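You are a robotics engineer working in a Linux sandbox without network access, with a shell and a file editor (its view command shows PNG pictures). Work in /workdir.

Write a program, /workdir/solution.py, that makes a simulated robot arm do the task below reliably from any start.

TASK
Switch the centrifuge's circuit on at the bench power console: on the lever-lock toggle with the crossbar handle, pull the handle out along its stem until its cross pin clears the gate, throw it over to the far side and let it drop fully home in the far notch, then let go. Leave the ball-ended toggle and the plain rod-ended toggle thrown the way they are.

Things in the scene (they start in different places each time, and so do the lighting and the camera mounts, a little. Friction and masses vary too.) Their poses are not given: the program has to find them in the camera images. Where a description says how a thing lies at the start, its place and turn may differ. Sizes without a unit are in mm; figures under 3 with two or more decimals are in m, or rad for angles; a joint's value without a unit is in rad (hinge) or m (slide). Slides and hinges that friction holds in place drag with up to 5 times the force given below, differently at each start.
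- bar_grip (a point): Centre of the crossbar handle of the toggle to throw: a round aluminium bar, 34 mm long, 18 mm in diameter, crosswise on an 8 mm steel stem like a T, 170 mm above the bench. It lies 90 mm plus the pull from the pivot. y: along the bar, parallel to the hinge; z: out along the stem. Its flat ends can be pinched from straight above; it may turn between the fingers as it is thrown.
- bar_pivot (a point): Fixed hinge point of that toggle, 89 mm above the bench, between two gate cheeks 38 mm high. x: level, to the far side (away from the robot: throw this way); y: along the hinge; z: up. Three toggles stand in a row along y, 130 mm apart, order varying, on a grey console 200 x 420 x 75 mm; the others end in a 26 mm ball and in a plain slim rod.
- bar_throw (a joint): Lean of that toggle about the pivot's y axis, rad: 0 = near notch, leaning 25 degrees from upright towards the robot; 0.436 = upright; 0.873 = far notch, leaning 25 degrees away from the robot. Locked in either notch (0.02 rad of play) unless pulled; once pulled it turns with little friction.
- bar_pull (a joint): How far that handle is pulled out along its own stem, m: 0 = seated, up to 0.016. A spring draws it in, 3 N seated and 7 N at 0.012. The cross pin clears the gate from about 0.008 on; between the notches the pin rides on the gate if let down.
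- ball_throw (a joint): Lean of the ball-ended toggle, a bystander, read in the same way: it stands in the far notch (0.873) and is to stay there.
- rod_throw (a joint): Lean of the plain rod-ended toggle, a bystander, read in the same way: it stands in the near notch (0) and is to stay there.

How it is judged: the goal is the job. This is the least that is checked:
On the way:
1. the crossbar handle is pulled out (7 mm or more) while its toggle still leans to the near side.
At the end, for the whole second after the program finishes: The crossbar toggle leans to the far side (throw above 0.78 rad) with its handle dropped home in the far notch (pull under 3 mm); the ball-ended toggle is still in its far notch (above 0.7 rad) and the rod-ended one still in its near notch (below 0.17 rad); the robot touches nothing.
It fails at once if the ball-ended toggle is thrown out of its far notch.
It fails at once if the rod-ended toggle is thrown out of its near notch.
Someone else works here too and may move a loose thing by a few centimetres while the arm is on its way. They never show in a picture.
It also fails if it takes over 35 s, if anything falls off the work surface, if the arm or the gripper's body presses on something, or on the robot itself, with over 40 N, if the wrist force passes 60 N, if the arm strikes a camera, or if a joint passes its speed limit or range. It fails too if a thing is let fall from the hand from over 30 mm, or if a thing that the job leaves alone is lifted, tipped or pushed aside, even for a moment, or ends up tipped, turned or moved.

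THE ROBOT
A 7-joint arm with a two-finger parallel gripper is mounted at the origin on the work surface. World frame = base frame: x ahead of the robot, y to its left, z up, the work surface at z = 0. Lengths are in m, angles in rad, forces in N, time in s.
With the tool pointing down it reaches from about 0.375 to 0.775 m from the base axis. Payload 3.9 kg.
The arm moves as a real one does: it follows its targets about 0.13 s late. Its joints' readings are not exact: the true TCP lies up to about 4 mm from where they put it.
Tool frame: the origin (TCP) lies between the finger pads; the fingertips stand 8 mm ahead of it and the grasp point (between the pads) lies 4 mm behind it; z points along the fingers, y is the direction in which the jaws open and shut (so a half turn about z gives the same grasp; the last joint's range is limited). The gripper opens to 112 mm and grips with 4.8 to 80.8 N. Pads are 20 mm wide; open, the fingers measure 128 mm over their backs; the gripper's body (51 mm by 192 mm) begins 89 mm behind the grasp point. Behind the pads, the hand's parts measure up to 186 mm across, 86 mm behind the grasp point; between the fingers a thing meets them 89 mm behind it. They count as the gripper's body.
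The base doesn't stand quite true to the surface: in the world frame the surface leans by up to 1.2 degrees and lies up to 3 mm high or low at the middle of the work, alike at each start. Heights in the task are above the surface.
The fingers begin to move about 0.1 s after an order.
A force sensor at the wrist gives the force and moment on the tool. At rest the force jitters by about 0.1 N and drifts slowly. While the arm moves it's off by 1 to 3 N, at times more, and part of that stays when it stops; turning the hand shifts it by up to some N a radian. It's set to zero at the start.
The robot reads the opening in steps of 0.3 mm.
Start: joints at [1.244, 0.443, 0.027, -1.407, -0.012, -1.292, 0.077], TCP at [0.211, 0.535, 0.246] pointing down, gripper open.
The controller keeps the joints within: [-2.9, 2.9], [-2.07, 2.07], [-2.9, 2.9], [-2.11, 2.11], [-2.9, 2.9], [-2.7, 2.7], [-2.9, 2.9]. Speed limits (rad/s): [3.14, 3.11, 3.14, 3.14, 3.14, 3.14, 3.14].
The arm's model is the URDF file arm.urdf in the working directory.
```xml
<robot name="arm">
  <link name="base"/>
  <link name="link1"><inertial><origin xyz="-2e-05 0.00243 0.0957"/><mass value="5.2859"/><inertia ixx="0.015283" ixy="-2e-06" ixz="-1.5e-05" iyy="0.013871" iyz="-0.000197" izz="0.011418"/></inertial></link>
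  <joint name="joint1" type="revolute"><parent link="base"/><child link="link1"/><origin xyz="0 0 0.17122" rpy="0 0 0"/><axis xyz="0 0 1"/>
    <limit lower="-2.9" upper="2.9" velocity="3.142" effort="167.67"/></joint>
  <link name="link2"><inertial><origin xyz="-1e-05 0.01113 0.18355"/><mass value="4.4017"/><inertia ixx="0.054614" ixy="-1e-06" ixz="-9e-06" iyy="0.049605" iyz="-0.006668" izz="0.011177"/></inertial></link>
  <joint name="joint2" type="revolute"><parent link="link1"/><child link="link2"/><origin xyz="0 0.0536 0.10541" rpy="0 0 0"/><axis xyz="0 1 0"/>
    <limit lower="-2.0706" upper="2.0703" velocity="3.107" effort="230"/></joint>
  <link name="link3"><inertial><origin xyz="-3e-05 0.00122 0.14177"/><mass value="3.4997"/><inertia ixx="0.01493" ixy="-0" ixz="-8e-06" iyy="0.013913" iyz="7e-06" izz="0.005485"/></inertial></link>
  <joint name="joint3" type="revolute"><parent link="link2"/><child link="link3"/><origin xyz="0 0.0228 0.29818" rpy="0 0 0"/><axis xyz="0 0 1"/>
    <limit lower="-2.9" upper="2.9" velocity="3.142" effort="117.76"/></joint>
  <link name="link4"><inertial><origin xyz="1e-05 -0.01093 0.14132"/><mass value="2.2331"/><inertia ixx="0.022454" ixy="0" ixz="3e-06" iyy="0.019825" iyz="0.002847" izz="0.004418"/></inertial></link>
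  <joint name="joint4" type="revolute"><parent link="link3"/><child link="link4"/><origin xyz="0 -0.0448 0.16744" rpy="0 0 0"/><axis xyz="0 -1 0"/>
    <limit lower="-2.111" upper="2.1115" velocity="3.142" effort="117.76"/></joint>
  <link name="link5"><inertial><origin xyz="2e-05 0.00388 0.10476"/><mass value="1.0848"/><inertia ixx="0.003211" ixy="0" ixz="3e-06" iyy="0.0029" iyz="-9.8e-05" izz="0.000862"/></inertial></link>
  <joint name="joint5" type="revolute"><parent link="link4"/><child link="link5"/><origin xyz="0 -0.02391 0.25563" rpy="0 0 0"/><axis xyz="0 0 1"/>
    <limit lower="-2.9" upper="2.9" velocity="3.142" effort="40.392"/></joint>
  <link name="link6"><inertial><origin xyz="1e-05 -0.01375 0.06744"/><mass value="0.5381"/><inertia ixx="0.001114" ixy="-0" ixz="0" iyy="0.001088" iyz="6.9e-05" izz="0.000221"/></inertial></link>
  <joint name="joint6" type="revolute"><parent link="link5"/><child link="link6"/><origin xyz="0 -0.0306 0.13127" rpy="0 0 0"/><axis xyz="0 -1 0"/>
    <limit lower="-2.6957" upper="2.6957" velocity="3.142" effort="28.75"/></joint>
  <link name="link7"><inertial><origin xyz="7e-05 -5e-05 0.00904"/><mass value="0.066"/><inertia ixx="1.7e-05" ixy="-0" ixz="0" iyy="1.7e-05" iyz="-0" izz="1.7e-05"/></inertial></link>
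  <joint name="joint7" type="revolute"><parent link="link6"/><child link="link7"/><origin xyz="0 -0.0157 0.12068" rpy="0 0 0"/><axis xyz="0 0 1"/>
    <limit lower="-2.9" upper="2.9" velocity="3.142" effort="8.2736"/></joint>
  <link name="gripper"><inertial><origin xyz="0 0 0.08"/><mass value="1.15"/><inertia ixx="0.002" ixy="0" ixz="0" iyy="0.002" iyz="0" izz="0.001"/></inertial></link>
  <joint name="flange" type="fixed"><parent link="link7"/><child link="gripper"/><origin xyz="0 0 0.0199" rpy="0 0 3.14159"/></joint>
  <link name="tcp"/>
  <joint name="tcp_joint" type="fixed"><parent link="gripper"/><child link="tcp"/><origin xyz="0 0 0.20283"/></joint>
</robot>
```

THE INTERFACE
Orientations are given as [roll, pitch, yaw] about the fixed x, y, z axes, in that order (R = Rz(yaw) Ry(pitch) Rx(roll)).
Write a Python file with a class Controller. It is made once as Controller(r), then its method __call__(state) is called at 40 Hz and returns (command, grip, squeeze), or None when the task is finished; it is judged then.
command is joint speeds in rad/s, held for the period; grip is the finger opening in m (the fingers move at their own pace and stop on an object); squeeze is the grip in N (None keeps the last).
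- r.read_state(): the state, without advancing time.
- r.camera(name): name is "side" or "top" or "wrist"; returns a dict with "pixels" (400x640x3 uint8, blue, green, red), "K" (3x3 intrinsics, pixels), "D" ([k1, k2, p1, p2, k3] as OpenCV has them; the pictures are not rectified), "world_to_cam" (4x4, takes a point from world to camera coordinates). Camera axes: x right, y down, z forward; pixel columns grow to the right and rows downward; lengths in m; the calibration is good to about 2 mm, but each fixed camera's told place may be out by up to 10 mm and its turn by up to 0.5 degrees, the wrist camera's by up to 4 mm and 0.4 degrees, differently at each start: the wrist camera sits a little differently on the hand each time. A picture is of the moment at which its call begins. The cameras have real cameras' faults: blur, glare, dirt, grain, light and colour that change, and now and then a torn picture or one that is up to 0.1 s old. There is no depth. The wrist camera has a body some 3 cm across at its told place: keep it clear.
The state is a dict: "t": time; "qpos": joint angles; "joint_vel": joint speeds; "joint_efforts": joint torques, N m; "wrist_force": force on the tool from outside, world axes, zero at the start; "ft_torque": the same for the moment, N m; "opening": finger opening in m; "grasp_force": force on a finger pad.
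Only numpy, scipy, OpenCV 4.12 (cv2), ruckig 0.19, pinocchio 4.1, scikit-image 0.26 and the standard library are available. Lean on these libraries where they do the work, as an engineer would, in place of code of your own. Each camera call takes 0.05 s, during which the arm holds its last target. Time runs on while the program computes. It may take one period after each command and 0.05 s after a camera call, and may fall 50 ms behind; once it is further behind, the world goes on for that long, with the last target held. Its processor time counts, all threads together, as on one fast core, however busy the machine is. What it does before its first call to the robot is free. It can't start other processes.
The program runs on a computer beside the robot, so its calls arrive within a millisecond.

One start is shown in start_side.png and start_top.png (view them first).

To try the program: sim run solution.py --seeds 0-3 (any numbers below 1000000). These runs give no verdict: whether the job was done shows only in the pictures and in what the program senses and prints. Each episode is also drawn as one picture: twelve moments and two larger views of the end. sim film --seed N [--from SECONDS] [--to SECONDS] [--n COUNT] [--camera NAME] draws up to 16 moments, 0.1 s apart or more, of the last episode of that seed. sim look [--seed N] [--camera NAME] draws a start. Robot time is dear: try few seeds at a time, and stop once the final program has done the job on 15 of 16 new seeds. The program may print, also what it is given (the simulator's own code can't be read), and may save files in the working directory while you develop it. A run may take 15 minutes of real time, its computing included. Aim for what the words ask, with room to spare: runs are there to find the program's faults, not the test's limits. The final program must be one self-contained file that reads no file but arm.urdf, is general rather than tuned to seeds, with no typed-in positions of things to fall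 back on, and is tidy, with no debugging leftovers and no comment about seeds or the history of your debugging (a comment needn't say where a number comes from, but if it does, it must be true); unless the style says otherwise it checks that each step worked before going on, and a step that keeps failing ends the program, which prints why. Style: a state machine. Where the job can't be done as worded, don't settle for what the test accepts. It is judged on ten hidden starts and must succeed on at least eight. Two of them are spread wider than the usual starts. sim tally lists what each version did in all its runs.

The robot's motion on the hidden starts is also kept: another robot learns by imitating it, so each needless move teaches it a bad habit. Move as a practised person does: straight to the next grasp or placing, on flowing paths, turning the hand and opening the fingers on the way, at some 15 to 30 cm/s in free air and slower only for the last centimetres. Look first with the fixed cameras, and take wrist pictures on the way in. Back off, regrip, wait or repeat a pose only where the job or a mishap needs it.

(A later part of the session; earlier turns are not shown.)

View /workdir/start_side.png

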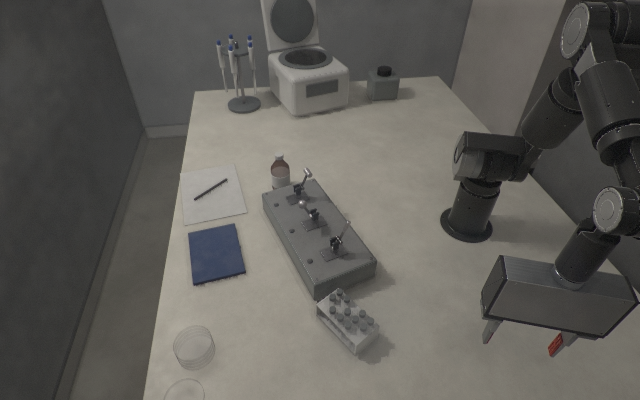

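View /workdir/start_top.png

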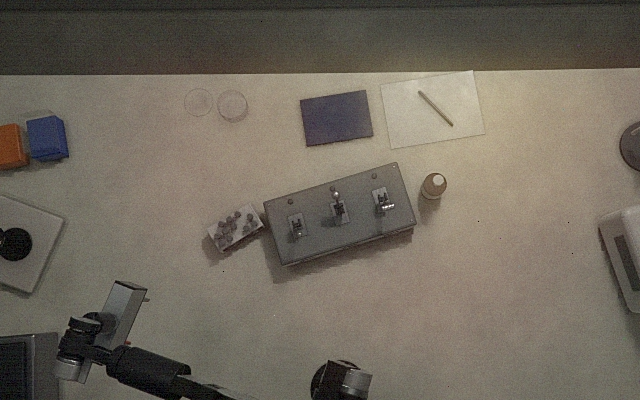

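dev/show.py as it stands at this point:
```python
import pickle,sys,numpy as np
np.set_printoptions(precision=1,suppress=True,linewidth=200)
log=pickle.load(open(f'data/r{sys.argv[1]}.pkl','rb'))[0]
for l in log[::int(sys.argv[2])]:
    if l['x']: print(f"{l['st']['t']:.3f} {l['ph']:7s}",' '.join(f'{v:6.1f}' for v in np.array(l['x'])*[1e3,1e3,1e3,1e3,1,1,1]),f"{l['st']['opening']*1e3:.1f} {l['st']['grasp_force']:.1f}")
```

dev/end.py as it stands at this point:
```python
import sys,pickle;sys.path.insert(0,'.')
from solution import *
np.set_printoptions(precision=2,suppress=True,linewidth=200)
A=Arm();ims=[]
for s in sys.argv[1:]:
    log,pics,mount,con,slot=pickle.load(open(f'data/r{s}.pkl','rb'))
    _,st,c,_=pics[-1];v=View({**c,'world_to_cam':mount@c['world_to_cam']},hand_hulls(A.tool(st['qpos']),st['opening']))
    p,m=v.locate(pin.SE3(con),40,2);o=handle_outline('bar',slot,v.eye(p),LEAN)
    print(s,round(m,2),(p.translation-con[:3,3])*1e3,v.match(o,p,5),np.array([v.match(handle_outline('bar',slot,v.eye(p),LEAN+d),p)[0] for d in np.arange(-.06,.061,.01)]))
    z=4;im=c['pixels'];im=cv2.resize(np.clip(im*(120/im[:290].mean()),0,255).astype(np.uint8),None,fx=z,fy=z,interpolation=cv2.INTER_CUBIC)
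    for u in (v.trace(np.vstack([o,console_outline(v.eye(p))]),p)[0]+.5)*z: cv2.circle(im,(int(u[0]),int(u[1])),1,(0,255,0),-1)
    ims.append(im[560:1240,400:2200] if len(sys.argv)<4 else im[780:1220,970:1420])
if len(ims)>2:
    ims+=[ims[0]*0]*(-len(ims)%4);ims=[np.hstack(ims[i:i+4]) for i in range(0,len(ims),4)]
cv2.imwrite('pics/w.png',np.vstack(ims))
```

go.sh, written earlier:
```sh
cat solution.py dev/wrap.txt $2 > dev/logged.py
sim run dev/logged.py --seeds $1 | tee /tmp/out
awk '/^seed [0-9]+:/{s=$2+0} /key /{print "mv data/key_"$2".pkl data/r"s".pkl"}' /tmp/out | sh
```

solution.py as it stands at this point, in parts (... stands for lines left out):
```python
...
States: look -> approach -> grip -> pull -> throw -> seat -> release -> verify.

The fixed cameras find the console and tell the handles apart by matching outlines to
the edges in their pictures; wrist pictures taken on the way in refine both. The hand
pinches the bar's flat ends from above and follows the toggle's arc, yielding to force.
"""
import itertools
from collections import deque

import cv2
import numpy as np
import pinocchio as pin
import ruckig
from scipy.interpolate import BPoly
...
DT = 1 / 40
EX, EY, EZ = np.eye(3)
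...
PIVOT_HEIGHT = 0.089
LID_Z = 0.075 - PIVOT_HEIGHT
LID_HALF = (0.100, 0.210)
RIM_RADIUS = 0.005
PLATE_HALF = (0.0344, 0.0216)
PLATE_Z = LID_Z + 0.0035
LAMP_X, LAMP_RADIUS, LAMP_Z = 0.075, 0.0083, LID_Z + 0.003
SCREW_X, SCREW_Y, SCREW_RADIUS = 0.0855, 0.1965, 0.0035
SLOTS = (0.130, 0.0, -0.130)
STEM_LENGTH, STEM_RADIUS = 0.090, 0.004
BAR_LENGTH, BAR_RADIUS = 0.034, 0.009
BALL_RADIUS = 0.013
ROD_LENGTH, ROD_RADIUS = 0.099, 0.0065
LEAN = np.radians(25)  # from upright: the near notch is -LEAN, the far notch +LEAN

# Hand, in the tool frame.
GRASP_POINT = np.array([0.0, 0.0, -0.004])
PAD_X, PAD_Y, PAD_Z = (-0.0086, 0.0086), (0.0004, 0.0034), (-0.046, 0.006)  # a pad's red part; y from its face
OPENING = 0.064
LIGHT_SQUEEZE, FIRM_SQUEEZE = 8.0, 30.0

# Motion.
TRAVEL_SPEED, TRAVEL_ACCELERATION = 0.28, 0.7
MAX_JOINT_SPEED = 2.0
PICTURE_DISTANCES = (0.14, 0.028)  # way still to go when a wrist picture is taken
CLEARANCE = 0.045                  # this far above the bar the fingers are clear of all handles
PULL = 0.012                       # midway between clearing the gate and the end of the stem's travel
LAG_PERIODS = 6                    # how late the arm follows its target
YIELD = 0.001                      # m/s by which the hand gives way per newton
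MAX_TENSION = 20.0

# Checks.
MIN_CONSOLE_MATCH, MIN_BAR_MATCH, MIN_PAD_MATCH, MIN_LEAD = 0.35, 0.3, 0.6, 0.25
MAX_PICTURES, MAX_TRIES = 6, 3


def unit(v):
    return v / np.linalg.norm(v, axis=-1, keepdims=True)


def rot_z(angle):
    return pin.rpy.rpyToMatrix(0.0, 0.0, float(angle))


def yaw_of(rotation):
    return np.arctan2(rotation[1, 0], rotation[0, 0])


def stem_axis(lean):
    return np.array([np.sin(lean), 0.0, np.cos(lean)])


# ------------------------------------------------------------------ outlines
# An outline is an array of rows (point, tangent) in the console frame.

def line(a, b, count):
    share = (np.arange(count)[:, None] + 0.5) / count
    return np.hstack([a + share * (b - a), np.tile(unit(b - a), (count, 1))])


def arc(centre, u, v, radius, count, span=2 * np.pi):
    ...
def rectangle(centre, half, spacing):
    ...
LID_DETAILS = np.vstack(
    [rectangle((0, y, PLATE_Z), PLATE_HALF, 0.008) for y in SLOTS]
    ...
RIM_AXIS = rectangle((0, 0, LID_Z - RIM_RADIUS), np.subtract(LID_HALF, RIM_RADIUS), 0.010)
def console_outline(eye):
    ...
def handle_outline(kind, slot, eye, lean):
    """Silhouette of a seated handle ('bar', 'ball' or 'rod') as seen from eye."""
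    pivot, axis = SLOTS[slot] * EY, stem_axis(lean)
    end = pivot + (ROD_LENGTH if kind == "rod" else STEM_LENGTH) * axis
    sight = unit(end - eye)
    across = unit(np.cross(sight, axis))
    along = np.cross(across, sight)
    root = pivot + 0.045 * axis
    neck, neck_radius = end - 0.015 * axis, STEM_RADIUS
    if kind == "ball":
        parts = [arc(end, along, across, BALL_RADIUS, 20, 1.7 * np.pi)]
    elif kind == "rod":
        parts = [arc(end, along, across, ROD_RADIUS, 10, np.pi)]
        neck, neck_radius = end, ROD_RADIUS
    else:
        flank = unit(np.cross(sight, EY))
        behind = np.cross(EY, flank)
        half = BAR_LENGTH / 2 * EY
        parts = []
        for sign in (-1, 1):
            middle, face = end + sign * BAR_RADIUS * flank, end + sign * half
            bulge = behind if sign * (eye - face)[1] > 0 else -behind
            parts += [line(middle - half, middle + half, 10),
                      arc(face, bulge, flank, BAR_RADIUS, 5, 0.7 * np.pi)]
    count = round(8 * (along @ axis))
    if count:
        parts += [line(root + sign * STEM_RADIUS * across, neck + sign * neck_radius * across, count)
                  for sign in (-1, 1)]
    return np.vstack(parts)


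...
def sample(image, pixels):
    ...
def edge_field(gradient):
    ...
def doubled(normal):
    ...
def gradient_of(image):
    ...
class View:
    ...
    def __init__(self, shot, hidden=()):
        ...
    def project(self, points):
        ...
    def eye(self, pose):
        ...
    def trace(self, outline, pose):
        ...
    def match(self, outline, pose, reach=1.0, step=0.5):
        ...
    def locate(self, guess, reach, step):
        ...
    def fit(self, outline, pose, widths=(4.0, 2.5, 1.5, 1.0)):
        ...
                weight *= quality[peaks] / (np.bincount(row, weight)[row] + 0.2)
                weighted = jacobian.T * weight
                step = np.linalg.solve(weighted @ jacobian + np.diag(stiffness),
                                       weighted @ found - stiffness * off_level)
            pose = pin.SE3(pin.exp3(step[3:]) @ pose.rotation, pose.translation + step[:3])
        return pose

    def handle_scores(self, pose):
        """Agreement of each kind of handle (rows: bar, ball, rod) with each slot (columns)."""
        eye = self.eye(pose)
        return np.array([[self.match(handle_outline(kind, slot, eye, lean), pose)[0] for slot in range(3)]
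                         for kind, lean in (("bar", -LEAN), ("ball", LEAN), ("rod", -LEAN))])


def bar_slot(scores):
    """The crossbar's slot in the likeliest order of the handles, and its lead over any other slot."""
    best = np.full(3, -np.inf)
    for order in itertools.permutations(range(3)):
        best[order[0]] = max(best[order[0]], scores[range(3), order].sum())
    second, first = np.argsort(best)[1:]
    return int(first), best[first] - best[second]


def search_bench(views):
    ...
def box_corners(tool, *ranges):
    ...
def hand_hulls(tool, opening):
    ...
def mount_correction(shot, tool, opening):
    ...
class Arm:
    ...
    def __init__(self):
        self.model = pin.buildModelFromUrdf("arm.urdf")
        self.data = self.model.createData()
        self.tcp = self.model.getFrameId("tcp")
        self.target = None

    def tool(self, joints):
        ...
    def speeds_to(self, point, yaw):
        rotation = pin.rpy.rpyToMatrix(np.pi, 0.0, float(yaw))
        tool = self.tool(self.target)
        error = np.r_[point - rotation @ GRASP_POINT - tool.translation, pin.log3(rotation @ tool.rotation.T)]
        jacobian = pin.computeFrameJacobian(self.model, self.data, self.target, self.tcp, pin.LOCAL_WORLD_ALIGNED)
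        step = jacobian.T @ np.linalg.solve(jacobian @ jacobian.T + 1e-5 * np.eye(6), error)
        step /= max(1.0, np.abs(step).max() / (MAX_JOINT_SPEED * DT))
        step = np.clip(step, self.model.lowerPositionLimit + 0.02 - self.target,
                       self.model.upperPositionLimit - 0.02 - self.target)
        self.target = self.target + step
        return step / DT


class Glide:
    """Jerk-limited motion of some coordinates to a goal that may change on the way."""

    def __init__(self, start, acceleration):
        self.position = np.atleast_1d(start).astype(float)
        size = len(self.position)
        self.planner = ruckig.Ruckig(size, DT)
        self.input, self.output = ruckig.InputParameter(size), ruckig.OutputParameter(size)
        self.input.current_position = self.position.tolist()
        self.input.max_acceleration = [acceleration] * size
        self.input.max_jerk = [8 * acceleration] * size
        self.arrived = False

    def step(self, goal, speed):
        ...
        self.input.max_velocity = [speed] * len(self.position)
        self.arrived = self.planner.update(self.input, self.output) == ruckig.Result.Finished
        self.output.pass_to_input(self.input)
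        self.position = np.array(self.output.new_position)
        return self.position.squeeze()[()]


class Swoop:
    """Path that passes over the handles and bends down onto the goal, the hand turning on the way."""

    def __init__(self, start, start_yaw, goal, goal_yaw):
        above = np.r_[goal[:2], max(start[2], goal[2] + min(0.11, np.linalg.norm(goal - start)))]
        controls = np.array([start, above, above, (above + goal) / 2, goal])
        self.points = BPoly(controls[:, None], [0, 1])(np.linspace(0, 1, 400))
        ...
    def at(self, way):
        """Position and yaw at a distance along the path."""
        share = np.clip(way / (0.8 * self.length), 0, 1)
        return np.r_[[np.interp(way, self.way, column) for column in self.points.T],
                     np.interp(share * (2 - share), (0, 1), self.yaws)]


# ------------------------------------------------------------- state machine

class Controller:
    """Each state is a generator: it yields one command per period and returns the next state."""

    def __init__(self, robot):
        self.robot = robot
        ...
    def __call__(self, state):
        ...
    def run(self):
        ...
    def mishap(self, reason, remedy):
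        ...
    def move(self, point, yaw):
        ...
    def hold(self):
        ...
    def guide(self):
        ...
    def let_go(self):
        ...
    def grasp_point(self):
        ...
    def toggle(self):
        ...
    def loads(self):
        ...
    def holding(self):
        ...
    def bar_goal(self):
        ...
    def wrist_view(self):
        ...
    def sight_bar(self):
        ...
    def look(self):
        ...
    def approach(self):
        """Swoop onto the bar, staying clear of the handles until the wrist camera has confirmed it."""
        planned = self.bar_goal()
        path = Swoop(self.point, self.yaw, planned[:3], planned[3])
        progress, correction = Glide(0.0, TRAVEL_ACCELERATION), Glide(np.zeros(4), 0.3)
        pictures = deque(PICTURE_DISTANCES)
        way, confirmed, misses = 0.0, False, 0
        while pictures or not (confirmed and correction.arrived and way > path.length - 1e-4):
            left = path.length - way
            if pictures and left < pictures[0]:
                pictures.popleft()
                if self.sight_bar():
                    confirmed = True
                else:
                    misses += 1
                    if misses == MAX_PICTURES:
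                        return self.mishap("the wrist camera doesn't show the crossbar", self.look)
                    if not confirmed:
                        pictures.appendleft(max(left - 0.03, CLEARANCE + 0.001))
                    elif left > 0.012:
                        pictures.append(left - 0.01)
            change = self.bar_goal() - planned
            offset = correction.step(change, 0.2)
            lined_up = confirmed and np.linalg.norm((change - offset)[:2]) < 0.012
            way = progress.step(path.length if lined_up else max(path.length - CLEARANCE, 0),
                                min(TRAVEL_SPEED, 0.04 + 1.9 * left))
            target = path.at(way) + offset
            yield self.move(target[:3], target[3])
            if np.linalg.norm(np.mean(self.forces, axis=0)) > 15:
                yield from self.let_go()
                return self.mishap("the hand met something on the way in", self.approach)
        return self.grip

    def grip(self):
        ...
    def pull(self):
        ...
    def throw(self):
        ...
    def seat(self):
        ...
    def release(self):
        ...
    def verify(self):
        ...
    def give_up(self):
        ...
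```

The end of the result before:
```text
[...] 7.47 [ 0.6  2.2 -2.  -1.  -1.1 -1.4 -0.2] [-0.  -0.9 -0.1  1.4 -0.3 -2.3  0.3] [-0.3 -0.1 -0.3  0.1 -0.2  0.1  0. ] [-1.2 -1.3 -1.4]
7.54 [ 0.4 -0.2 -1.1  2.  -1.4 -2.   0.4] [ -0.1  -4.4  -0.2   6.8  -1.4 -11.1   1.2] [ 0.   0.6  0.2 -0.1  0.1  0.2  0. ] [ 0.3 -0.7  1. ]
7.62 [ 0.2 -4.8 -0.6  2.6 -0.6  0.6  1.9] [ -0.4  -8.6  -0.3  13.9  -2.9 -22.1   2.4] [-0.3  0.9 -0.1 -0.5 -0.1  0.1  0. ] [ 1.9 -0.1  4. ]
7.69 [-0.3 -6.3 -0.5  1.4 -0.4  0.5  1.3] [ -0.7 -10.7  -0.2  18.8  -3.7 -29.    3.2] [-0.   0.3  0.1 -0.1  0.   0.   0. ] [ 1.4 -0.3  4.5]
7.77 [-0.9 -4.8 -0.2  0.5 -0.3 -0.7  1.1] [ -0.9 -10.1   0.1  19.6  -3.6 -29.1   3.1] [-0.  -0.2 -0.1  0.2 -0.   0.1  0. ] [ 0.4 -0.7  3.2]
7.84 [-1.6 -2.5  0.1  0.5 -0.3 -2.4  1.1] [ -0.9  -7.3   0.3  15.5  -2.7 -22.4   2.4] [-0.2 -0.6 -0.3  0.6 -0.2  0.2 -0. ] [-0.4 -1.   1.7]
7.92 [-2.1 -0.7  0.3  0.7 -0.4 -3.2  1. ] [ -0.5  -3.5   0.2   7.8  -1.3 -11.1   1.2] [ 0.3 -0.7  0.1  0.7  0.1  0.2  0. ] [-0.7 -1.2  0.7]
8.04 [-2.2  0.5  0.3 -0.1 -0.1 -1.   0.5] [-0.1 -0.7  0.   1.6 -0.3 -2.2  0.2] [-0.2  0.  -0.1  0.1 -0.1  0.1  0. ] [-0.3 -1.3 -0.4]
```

```bash
cd /workdir; python3 - <<'E'
s=open('solution.py').read()
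def rep(a,b):
    global s
    assert s.count(a)==1,(a,s.count(a)); s=s.replace(a,b)
def cut(a,b,new):
    global s
    i=s.index(a);j=s.index(b,i) if b else len(s);s=s[:i]+new+s[j:]
rep('''the far notch +LEAN
''','''the far notch +LEAN
NOTCH_PLAY = 0.02
GATE_PULL = 0.008
''')
rep('8.0, 30.0','8.0, 25.0')
cut('# Motion.','# Checks.','''# Motion.
TRAVEL_SPEED, TRAVEL_ACCELERATION, TRAVEL_BRAKING = 0.28, 0.7, 0.22
MAX_JOINT_SPEED = 2.0
FRICTION_LEAD = 1e-3 * np.array([2.0, 2.7, 1.3, 2.0, 0.7, 2.2, 0.8])  # rad by which a target leads its joint
LAG_PERIODS = 6                    # how late the arm follows its target
PICTURE_DISTANCES = (0.12, 0.022)  # way still to go when a wrist picture is taken
CLEARANCE = 0.045                  # this far above the bar the fingers are clear of all handles
PULL = 0.012                       # midway between clearing the gate and the end of the stem's travel
TRIM_RATE = 2.5                    # 1/s
YIELD = 0.001                      # m/s by which the hand gives way per newton
LOAD_LIMITS = np.array([22.0, 12.0, 2.0])  # N along the stem, the throw and the bar before it gives way

''')
rep('''def stem_axis(lean):
    return np.array([np.sin(lean), 0.0, np.cos(lean)])
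''','''def stem_axis(lean):
    return np.array([np.sin(lean), 0.0, np.cos(lean)])


def resting_pull(lean):
    """Pull of a handle that is left alone: seated in a notch, or riding on the gate."""
    return 0.0 if abs(lean) >= LEAN - NOTCH_PLAY else GATE_PULL
''')
rep("a seated handle","a resting handle")
rep('''(ROD_LENGTH if kind == "rod" else STEM_LENGTH) * axis''','''((ROD_LENGTH if kind == "rod" else STEM_LENGTH) + resting_pull(lean)) * axis''')
rep('def handle_scores(self, pose):','def handle_scores(self, pose, bar_lean):')
rep('(("bar", -LEAN), ("ball"','(("bar", bar_lean), ("ball"')
rep('''        self.target = None
''','''        self.target = None
        self.lead = np.zeros(self.model.nq)
''')
rep('''        return step / DT
''','''        lead_step = np.clip(self.lead + 2 * step, -FRICTION_LEAD, FRICTION_LEAD) - self.lead
        self.lead += lead_step
        return (step + lead_step) / DT
''')
rep('def __init__(self, start, acceleration):','def __init__(self, start, acceleration, braking=None):')
rep('''        self.input.max_jerk''','''        self.input.min_acceleration = [-(braking or acceleration)] * size
        self.input.max_jerk''')
cut('# ------------------------------------------------------------- state machine',None,'''class HeldToggle:
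    """Leads the gripped bar to a wanted lean and pull, reckoned from where it was gripped.

    The arm falls short under load, so its target is trimmed by what the joints read,
    as long as the loads stay within their limits. Beyond them the hand gives way.
    """

    def __init__(self, point, target, yaw, lean):
        self.turn = rot_z(yaw)
        self.lean = self.wanted_lean = lean
        self.pull = self.wanted_pull = resting_pull(lean)
        self.pivot = point - (STEM_LENGTH + self.pull) * self.axes(lean)[0]
        self.trim = self.axes(lean) @ (target - point)
        self.loads = np.zeros(3)
        self.wanted = deque(maxlen=LAG_PERIODS)

    def axes(self, lean):
        """Rows: out along the stem, along the throw, along the bar."""
        return np.array([stem_axis(lean), np.cross(EY, stem_axis(lean)), EY]) @ self.turn.T

    def sense(self, point, force):
        """Read the lean and pull, and the loads that the hand puts on the bar."""
        x, _, z = (point - self.pivot) @ self.turn
        self.lean, self.pull = np.arctan2(x, z), np.hypot(x, z) - STEM_LENGTH
        self.loads = -self.axes(self.lean) @ force

    def next_target(self):
        self.wanted.append((self.wanted_pull, self.wanted_lean))
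        due_pull, due_lean = self.wanted[0]
        shortfall = np.array([due_pull - self.pull, (due_lean - self.lean) * STEM_LENGTH, 0])
        rate = np.clip(TRIM_RATE * shortfall, YIELD * (-LOAD_LIMITS - self.loads), YIELD * (LOAD_LIMITS - self.loads))
        self.trim = np.clip(self.trim + DT * rate, -0.012, 0.012)
        return self.pivot + (self.trim + (STEM_LENGTH + self.wanted_pull, 0, 0)) @ self.axes(self.wanted_lean)


# ------------------------------------------------------------- state machine

class Controller:
    """Each state is a generator: it yields one command per period and returns the next state."""

    def __init__(self, robot):
        self.robot = robot
        self.arm = Arm()
        self.state = None
        self.forces = deque(maxlen=3)
        self.force_zero = np.zeros(3)
        self.mount = np.eye(4)
        self.console, self.slot, self.bar_lean = None, None, -LEAN
        self.point, self.yaw = None, None  # the hand's target
        self.fingers = (OPENING, LIGHT_SQUEEZE)
        self.toggle = None
        self.far_lean = LEAN + 0.75 * NOTCH_PLAY
        self.mishaps = Counter()
        self.machine = self.run()

    def __call__(self, state):
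        self.state = state
        self.forces.append(state["wrist_force"])
        if self.toggle:
            self.toggle.sense(self.grasp_point(), self.force())
        return next(self.machine, None)

    def run(self):
        self.arm.target = np.array(self.state["qpos"])
        self.point, self.yaw = self.grasp_point(), yaw_of(self.tool().rotation)
        step = self.look
        while step is not None:
            step = yield from step()

    def mishap(self, reason, remedy):
        """The state that deals with a failed check, until the same check has failed too often."""
        self.mishaps[reason] += 1
        if self.mishaps[reason] < MAX_TRIES and self.state["t"] < LAST_RETRY_TIME:
            print(f"Trying again: {reason}.")
            return remedy
        print(f"Giving up: {reason}.")
        return self.give_up

    # Senses

    def tool(self):
        return self.arm.tool(self.state["qpos"])

    def grasp_point(self):
        return self.tool().act(GRASP_POINT)

    def force(self):
        return np.mean(self.forces, axis=0) - self.force_zero

    def holding(self):
        return abs(self.state["opening"] - BAR_LENGTH) < 0.003 and self.state["grasp_force"] > 3

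    def bar_goal(self):
        """Position and yaw for gripping the bar."""
        reach = STEM_LENGTH + resting_pull(self.bar_lean)
        centre = SLOTS[self.slot] * EY + reach * stem_axis(self.bar_lean)
        return np.r_[self.console.act(centre), yaw_of(self.console.rotation)]

    def wrist_view(self):
        """A wrist picture and the console's pose in it, or None for the pose if it doesn't match."""
        shot = self.robot.camera("wrist")
        view = View({**shot, "world_to_cam": self.mount @ shot["world_to_cam"]},
                    hand_hulls(self.tool(), self.state["opening"]))
        pose, match = view.locate(self.console, reach=40, step=2)
        return view, pose if match > MIN_CONSOLE_MATCH else None

    def sight_bar(self):
        """Update the console's pose and the bar's slot from a wrist picture, if it is clear about them."""
        view, pose = self.wrist_view()
        if pose is None:
            return False
        slot, lead = bar_slot(view.handle_scores(pose, self.bar_lean))
        eye = view.eye(pose)
        bar = handle_outline("bar", slot, eye, self.bar_lean)
        pose = view.fit(np.vstack([console_outline(eye), bar, bar]), pose, widths=(2.0, 1.0))
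        if lead < (MIN_LEAD if slot == self.slot else 2 * MIN_LEAD) or view.match(bar, pose)[0] < MIN_BAR_MATCH:
            return False
        self.console, self.slot = pose, slot
        return True

    # Commands

    def move(self, point):
        self.point = point
        return (self.arm.speeds_to(point, self.yaw), *self.fingers)

    def let_go(self):
        """Open the fingers and rise clear of the handles. Returns whether the fingers opened."""
        self.fingers = (OPENING, FIRM_SQUEEZE)
        deadline = self.state["t"] + 1.5
        while self.state["opening"] < BAR_LENGTH + 0.002:
            if self.state["t"] > deadline:
                return False
            yield self.move(self.point)
        self.toggle = None
        rise, goal = Glide(self.point, TRAVEL_ACCELERATION), self.point + CLEARANCE * EZ
        while not rise.arrived:
            yield self.move(rise.step(goal, TRAVEL_SPEED))
        for _ in range(LAG_PERIODS):
            yield self.move(goal)
        return True

    # States

    def look(self):
        """Find the console and the crossbar with the fixed cameras."""
        views = [View(self.robot.camera(name)) for name in ("top", "side")]
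        rough = search_bench(views)
        self.mount = mount_correction(self.robot.camera("wrist"), self.tool(), self.state["opening"])
        sightings = [(view, *view.locate(rough, reach=10, step=1)) for view in views]
        found = [(view, pose) for view, pose, match in sightings if match > MIN_CONSOLE_MATCH]
        if not found:
            yield self.move(self.point)
            return self.mishap("the fixed cameras don't show the console", self.look)
        self.console = pin.SE3.Interpolate(found[0][1], found[-1][1], 0.5)
        self.slot, _ = bar_slot(sum(view.handle_scores(pose, self.bar_lean) for view, pose in found))
        return self.approach

    def approach(self):
        """Swoop onto the bar, staying clear of the handles until the wrist camera has confirmed it."""
        planned = self.bar_goal()
        path = Swoop(self.point, self.yaw, planned[:3], planned[3])
        progress, correction = Glide(0.0, TRAVEL_ACCELERATION, TRAVEL_BRAKING), Glide(np.zeros(4), 0.3)
        pictures = deque(PICTURE_DISTANCES)
        left, confirmed, misses = path.length, False, 0
        while not (confirmed and correction.arrived and left < 1e-4):
            if pictures and left < pictures[0]:
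                pictures.popleft()
                if self.sight_bar():
                    confirmed = True
                elif not confirmed:
                    misses += 1
                    if misses == MAX_PICTURES:
                        return self.mishap("the wrist camera doesn't show the crossbar", self.look)
                    pictures.appendleft(max(left - 0.02, CLEARANCE + 0.001))
                elif left > 0.012:
                    pictures.append(left - 0.01)
            change = self.bar_goal() - planned
            offset = correction.step(change, 0.2)
            lined_up = confirmed and np.linalg.norm((change - offset)[:2]) < max(0.010, left / 4)
            stop = 0.0 if lined_up or left > PICTURE_DISTANCES[0] else min(CLEARANCE, path.length)
            way = progress.step(path.length - stop, TRAVEL_SPEED, TRAVEL_ACCELERATION if stop else TRAVEL_BRAKING)
            left = path.length - way
            *point, self.yaw = path.at(way) + offset
            yield self.move(np.array(point))
            if np.linalg.norm(self.force()) > BUMP_FORCE:
                yield from self.let_go()
                return self.mishap("the hand met something on the way in", self.approach)
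        return self.grip

    def grip(self):
        """Close lightly on the bar's ends, let the hand centre itself, then squeeze."""
        shut, along_bar = BAR_LENGTH - 0.010, rot_z(self.yaw) @ EY
        self.fingers = (shut, LIGHT_SQUEEZE)
        deadline = self.state["t"] + 2.5
        while self.state["t"] < deadline:
            if self.state["opening"] > BAR_LENGTH + 0.012:
                self.force_zero += self.force()
            sideways = self.force() @ along_bar
            if self.holding() and abs(sideways) < LIGHT_SQUEEZE:
                self.fingers = (shut, FIRM_SQUEEZE)
                if self.state["grasp_force"] > FIRM_SQUEEZE / 2:
                    self.toggle = HeldToggle(self.grasp_point(), self.point, self.yaw, self.bar_lean)
                    return self.pull
            yield self.move(self.point + DT * YIELD * sideways * along_bar)
        yield from self.let_go()
        return self.mishap("the fingers didn't close on the bar's ends", self.approach)

    def pull(self):
        """Draw the handle out along its stem until the cross pin is well clear of the gate."""
        toggle = self.toggle
        draw = Glide(toggle.wanted_pull, 0.3)
        deadline = self.state["t"] + 2.5
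        while self.holding() and self.state["t"] < deadline:
            if draw.arrived and toggle.pull > (GATE_PULL + PULL) / 2:
                return self.throw
            toggle.wanted_pull = draw.step(PULL, 0.04)
            yield self.move(toggle.next_target())
        return self.mishap("the handle didn't come out with the hand", self.release)

    def throw(self):
        """Swing the handle over until it stands above the far notch."""
        toggle = self.toggle
        swing = Glide(toggle.wanted_lean, 3.0, 2.0)
        deadline = self.state["t"] + 3.5
        while self.holding() and toggle.loads[1] < JAM_FORCE:
            short, late = self.far_lean - toggle.lean, self.state["t"] > deadline
            at_stop = short < 3 * NOTCH_PLAY and (late or toggle.loads[1] > 0.75 * LOAD_LIMITS[1])
            if swing.arrived and (short < NOTCH_PLAY or at_stop):
                return self.seat
            if late:
                break
            toggle.wanted_lean = swing.step(self.far_lean, 1.1)
            yield self.move(toggle.next_target())
        return self.mishap("the handle didn't go over with the hand", self.release)

    def seat(self):
        """Let the handle down along its stem until it is home in the notch."""
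        toggle = self.toggle
        lower = Glide(toggle.wanted_pull, 0.3)
        deadline = self.state["t"] + 2.5
        while self.holding():
            tension, in_notch = toggle.loads[0], toggle.pull < GATE_PULL / 2
            if toggle.pull < 0.0005 or (in_notch and lower.arrived and tension < 0):
                return self.release
            if self.state["t"] > deadline or (tension < -6 and not in_notch):
                self.far_lean += NOTCH_PLAY
                return self.mishap("the cross pin didn't drop into the far notch", self.pull)
            toggle.wanted_pull = lower.step(-0.0005, 0.035)
            yield self.move(toggle.next_target())
        return self.mishap("the bar slipped from the fingers", self.release)

    def release(self):
        """Let go of the bar and rise clear of it."""
        if (yield from self.let_go()):
            return self.verify
        return self.mishap("the fingers don't open", self.release)

    def verify(self):
        """See that the bar stands in the far notch; if it rests elsewhere, take hold of it there."""
        view, pose = self.wrist_view()
        if pose is not None:
            if view.find_lean(pose, self.slot, LEAN - NOTCH_PLAY / 2, LEAN + 2 * NOTCH_PLAY) is not None:
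                print("Done: the crossbar toggle stands in its far notch.")
                return None
            lean = view.find_lean(pose, self.slot, -LEAN - NOTCH_PLAY, LEAN - NOTCH_PLAY)
            if lean is not None:
                self.console, self.bar_lean = pose, lean
                return self.mishap("the toggle is short of its far notch", self.approach)
        yield self.move(self.point)
        return self.mishap("the wrist camera doesn't show where the crossbar stands", self.verify)

    def give_up(self):
        """End with the hand off the toggle."""
        if self.toggle:
            yield from self.let_go()
''')
rep('import deque','import Counter, deque')
rep('MAX_PICTURES, MAX_TRIES = 6, 3\n','MAX_PICTURES, MAX_TRIES, LAST_RETRY_TIME = 7, 3, 26.0\nBUMP_FORCE, JAM_FORCE = 15.0, 20.0\n')
rep('''

def bar_slot''','''
    def find_lean(self, pose, slot, low, high):
        """The lean between low and high at which the bar is seen, or None."""
        eye = self.eye(pose)
        score, lean = max((self.match(handle_outline("bar", slot, eye, lean), pose)[0], lean)
                          for lean in np.arange(low, high, 0.01))
        return lean if score > MIN_LEAN_MATCH else None


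def bar_slot''')
rep('MIN_CONSOLE_MATCH, MIN_BAR_MATCH, MIN_PAD_MATCH, MIN_LEAD = 0.35, 0.3, 0.6, 0.25','MIN_CONSOLE_MATCH, MIN_BAR_MATCH, MIN_LEAN_MATCH, MIN_PAD_MATCH, MIN_LEAD = 0.35, 0.3, 0.4, 0.6, 0.25')
# braking is given per step
rep('def __init__(self, start, acceleration, braking=None):','def __init__(self, start, acceleration):')
rep('''        self.input.min_acceleration = [-(braking or acceleration)] * size
''','')
cut('        self.position = np.atleast_1d(start)','class Swoop','''        self.size, self.acceleration = np.size(start), acceleration
        self.planner = ruckig.Ruckig(self.size, DT)
        self.input, self.output = ruckig.InputParameter(self.size), ruckig.OutputParameter(self.size)
        self.input.current_position = np.atleast_1d(start).tolist()
        self.input.max_acceleration = [acceleration] * self.size
        self.input.max_jerk = [10 * acceleration] * self.size
        self.arrived = False

    def step(self, goal, speed, braking=None):
        """The next position. Braking, if given, limits negative acceleration."""
        self.input.target_position = np.atleast_1d(goal).tolist()
        self.input.max_velocity = [speed] * self.size
        self.input.min_acceleration = [-(braking or self.acceleration)] * self.size
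        self.arrived = self.planner.update(self.input, self.output) == ruckig.Result.Finished
        self.output.pass_to_input(self.input)
        return np.array(self.output.new_position) if self.size > 1 else self.output.new_position[0]


''')
rep('Glide(0.0, TRAVEL_ACCELERATION, TRAVEL_BRAKING)','Glide(0.0, TRAVEL_ACCELERATION)')
rep('Glide(toggle.wanted_lean, 3.0, 2.0)','Glide(toggle.wanted_lean, 3.0)')
rep('swing.step(self.far_lean, 1.1)','swing.step(self.far_lean, 1.1, braking=2.0)')
open('solution.py','w').write(s)
w=open('dev/wrap.txt').read()
w=w.replace("h=s.pivot is not None","h=s.toggle").replace("(s.lean,s.drawn,*s.toggle(),*s.loads())","(h.wanted_lean,h.wanted_pull,h.lean,h.pull,*h.loads)")
open('dev/wrap.txt','w').write(w)
E
bash dev/go.sh 3-4; python3 dev/show.py 3 2;python3 dev/show.py 4 3; python3 dev/end.py 3 4
```

```text
seed 3: ran (9.67 s, 0.07 s of it while the program computed)
  peaks (forces smoothed over 0.04 s; joint_speed as a share of its limit): {'wrist_N': 14.4, 'joint_speed': 0.25}
  printed:
    sight 3.35 True 2 [ 468.1 -268.2  167.5  -15.6] [1.  8.7 0.9 8.5]
    sight 4.0 True 2 [ 468.3 -268.1  173.4  -17.4] [ 0.2  0.1  5.8 -1.8]
    Done: the crossbar toggle stands in its far notch.
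    key 80107
seed 4: ran (8.83 s, 0.08 s of it while the program computed)
  peaks (forces smoothed over 0.04 s; joint_speed as a share of its limit): {'wrist_N': 13.2, 'joint_speed': 0.18}
  printed:
    sight 2.56 True 1 [579.6  24.4 168.3 202.1] [9.3 0.3 0.3 8.7]
    sight 3.21 True 1 [578.1  24.  167.8 204.3] [-1.5 -0.4 -0.6  2.2]
    Done: the crossbar toggle stands in its far notch.
    key 49655
seed 3 drawn, picture: /workdir/pics/film_20_3.png
seed 4 drawn, picture: /workdir/pics/film_20_4.png
2 run
4.925 pull    -436.3    0.1 -436.0   -0.0   -2.9    0.4   -1.8 34.0 25.0
4.975 pull    -436.3    0.5 -436.1   -0.0   -3.1    0.3   -1.6 34.0 25.0
5.025 pull    -436.3    1.6 -436.1   -0.0   -3.0    0.3   -1.6 34.0 25.0
5.075 pull    -436.3    3.4 -436.1   -0.0   -3.0    0.3   -1.5 34.0 25.0
5.125 pull    -436.3    5.3 -436.3    0.0   -2.8    0.0   -1.4 34.0 25.0
5.175 pull    -436.3    7.3 -436.1    0.2    1.0   -0.2    0.3 34.0 25.0
5.225 pull    -436.3    9.3 -435.3    1.3    4.9    0.9    3.5 34.0 25.0
5.275 pull    -436.3   10.8 -436.6    3.5    5.6    0.0    4.4 34.0 25.0
5.325 pull    -436.3   11.7 -437.7    6.4    6.5   -1.3    3.3 34.0 25.0
5.375 pull    -436.3   12.0 -437.8    9.4    7.1   -1.7    3.1 34.0 25.0
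5.425 pull    -436.3   12.0 -437.0   11.8    7.5   -1.2    3.0 34.0 25.0
5.475 throw   -435.7   12.0 -436.5   13.2    8.2   -0.4    3.1 34.0 25.0
5.525 throw   -431.3   12.0 -435.7   14.1    8.9    0.6    3.1 34.0 25.0
5.575 throw   -420.1   12.0 -433.7   14.6    9.2    1.0    3.1 34.0 25.0
5.625 throw   -401.3   12.0 -430.2   14.9    9.4    1.8    3.2 34.0 25.0
5.675 throw   -375.1   12.0 -424.5   15.5    9.6    3.1    3.0 34.0 25.0
5.725 throw   -341.3   12.0 -411.6   16.2    9.7    4.2    2.0 34.0 25.0
5.775 throw   -300.1   12.0 -392.1   16.2   13.7    3.9   -0.5 34.0 25.0
5.825 throw   -251.5   12.0 -368.2   16.0   11.8    4.1   -1.5 34.0 25.0
5.875 throw   -198.0   12.0 -330.3   15.4    8.9    4.6   -1.1 34.0 25.0
5.925 throw   -143.0   12.0 -282.1   14.3    8.6    4.9   -0.5 34.0 25.0
5.975 throw    -88.0   12.0 -229.0   13.3    8.4    4.0    0.5 34.0 25.0
6.025 throw    -33.0   12.0 -176.0   12.4    8.1    4.1    0.8 34.0 25.0
6.075 throw     22.0   12.0 -124.4   11.7    7.7    4.0    0.8 34.0 25.0
6.125 throw     77.0   12.0  -73.4   11.2    7.7    3.7    0.5 34.0 25.0
6.175 throw    132.0   12.0  -21.8   11.0    7.7    4.0    0.1 34.0 25.0
6.225 throw    185.4   12.0   30.7   10.9    7.5    4.2   -0.4 34.0 25.0
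6.275 throw    234.5   12.0   84.4   10.9    7.6    4.2   -1.3 34.0 25.0
6.325 throw    278.5   12.0  140.2   10.9    7.8    4.0   -1.1 34.0 25.0
6.375 throw    317.5   12.0  196.5   10.9    8.1    3.8   -1.3 34.0 25.0
6.425 throw    351.5   12.0  249.4   10.9    7.9    3.2   -1.3 34.0 25.0
6.475 throw    380.6   12.0  294.5   10.8    7.4    3.3   -1.0 34.0 25.0
6.525 throw    404.6   12.0  333.6   10.8    7.5    3.7   -1.3 34.0 25.0
6.575 throw    423.6   12.0  367.5   10.8    7.7    3.6   -1.5 34.0 25.0
6.625 throw    437.7   12.0  396.0   10.8    7.4    3.5   -1.7 34.0 25.0
6.675 throw    446.7   12.0  419.5   10.9    7.7    3.4   -1.9 34.0 25.0
6.725 throw    450.8   12.0  438.0   11.0    7.8    3.4   -1.8 34.0 25.0
6.775 throw    451.3   12.0  451.2   11.1    7.7    3.2   -1.8 34.0 25.0
6.825 seat     451.3   11.9  459.4   11.2    7.9    3.4   -1.5 34.0 25.0
6.875 seat     451.3   11.5  462.9   11.3    8.2    3.5   -1.6 34.0 25.0
6.925 seat     451.3   10.4  463.2   11.5    7.9    3.6   -1.7 34.0 25.0
6.975 seat     451.3    8.8  463.3   11.4    7.9    3.7   -1.8 34.0 25.0
7.025 seat     451.3    7.0  463.2   11.4    8.0    3.7   -1.7 34.0 25.0
7.075 seat     451.3    5.3  463.7   11.0    7.3    3.8   -1.4 34.0 25.0
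7.125 seat     451.3    3.5  463.5    9.6    6.8    4.0   -1.4 34.0 25.0
7.175 seat     451.3    1.8  463.3    7.8    6.6    3.9   -1.5 34.0 25.0
7.225 seat     451.3    0.4  463.2    5.9    5.8    4.1   -1.8 34.0 25.0
7.275 seat     451.3   -0.3  463.1    4.0    5.1    4.1   -2.0 34.0 25.0
7.325 seat     451.3   -0.5  462.8    2.3    4.7    4.3   -2.0 34.0 25.0
7.375 seat     451.3   -0.5  462.5    1.0    4.2    4.4   -2.1 34.0 25.0
7.425 release  451.3   -0.5  462.4    0.1    3.9    4.3   -2.3 34.0 25.0
7.475 release  451.3   -0.5  464.1   -0.1    0.1    5.2   -2.9 34.0 25.0
7.525 release  451.3   -0.5  469.1    0.0   -1.2    4.8   -2.7 34.8 0.7
4.158 pull    -436.3    0.2 -436.2    0.0   -4.3    0.4   -0.9 34.0 25.0
4.233 pull    -436.3    1.6 -436.1    0.0   -4.4    0.3   -1.0 34.0 25.0
4.308 pull    -436.3    4.3 -436.2   -0.0   -4.3    0.3   -0.9 34.0 25.0
4.383 pull    -436.3    7.3 -436.3    0.3    1.0   -0.1   -0.1 34.0 25.0
4.458 pull    -436.3   10.1 -437.2    2.6    5.1   -1.1    3.1 34.0 25.0
4.533 pull    -436.3   11.7 -436.6    6.8    6.5   -1.2    2.8 34.0 25.0
4.608 pull    -436.3   12.0 -435.4   11.2    7.6   -0.4    2.2 34.0 25.0
4.683 throw   -435.7   12.0 -434.5   14.1    8.6    0.0    2.8 34.0 25.0
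4.758 throw   -426.6   12.0 -434.2   15.2    8.8    0.6    3.1 34.0 25.0
4.833 throw   -401.3   12.0 -434.7   15.2    9.1    0.0    3.4 34.0 25.0
4.908 throw   -359.1   12.0 -430.7   15.8    9.5    1.2    4.0 34.0 25.0
4.983 throw   -300.1   12.0 -407.2   16.2   10.8    3.6    2.4 34.0 25.0
5.058 throw   -225.1   12.0 -360.5   15.5    8.8    4.3    1.6 34.0 25.0
5.133 throw   -143.0   12.0 -292.0   13.9    8.4    3.7    1.6 34.0 25.0
5.208 throw    -60.5   12.0 -218.1   12.4    8.2    3.6    1.9 34.0 25.0
5.283 throw     22.0   12.0 -140.1   11.5    7.7    3.6    1.9 34.0 25.0
5.358 throw    104.5   12.0  -58.2   11.1    7.3    3.9    1.4 34.0 25.0
5.433 throw    185.4   12.0   25.3   10.9    7.5    4.0    1.2 34.0 25.0
5.508 throw    257.1   12.0  109.4   10.8    7.4    3.6    1.6 34.0 25.0
5.583 throw    317.5   12.0  190.4   10.6    7.3    3.2    1.1 34.0 25.0
5.658 throw    366.7   12.0  263.6   10.5    7.1    3.2    1.0 34.0 25.0
5.733 throw    404.6   12.0  327.4   10.4    6.8    3.2    1.4 34.0 25.0
5.808 throw    431.3   12.0  378.1   10.4    7.2    3.3    1.3 34.0 25.0
5.883 throw    446.7   12.0  416.8   10.4    7.7    3.6    1.4 34.0 25.0
5.958 throw    451.3   12.0  443.6   10.6    7.8    3.6    1.2 34.0 25.0
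6.033 seat     451.3   11.9  454.9   10.7    7.4    4.8    1.2 34.0 25.0
6.108 seat     451.3   11.0  455.1   10.8    7.8    6.3    0.8 34.0 25.0
6.183 seat     451.3    8.8  455.1   10.8    7.5    6.6    0.6 34.0 25.0
6.258 seat     451.3    6.2  454.9   10.8    7.4    6.4    0.7 34.0 25.0
6.333 seat     451.3    3.5  455.1    9.0    6.6    7.3   -0.6 34.0 25.0
6.408 seat     451.3    1.1  454.7    6.1    5.7    7.2   -3.8 34.0 25.0
6.483 seat     451.3   -0.3  454.8    3.0    5.1    8.5   -4.1 34.0 25.0
6.558 release  451.3   -0.5  454.7    0.4    3.9    9.0   -3.3 34.0 25.0
6.633 release  451.3   -0.5  456.7   -0.6   -1.2   11.3   -2.8 34.0 25.0
3 0.71 [ 0.37 -0.18  1.28] (0.5758875608444214, array([ 0., -2.], dtype=float32)) [0.34 0.35 0.36 0.36 0.38 0.27 0.51 0.57 0.56 0.55 0.54 0.43 0.27]
4 0.74 [-0.54 -0.33  0.21] (0.546845555305481, array([-0.5, -3.5], dtype=float32)) [0.3  0.31 0.29 0.22 0.23 0.22 0.26 0.39 0.49 0.53 0.53 0.48 0.31]
```

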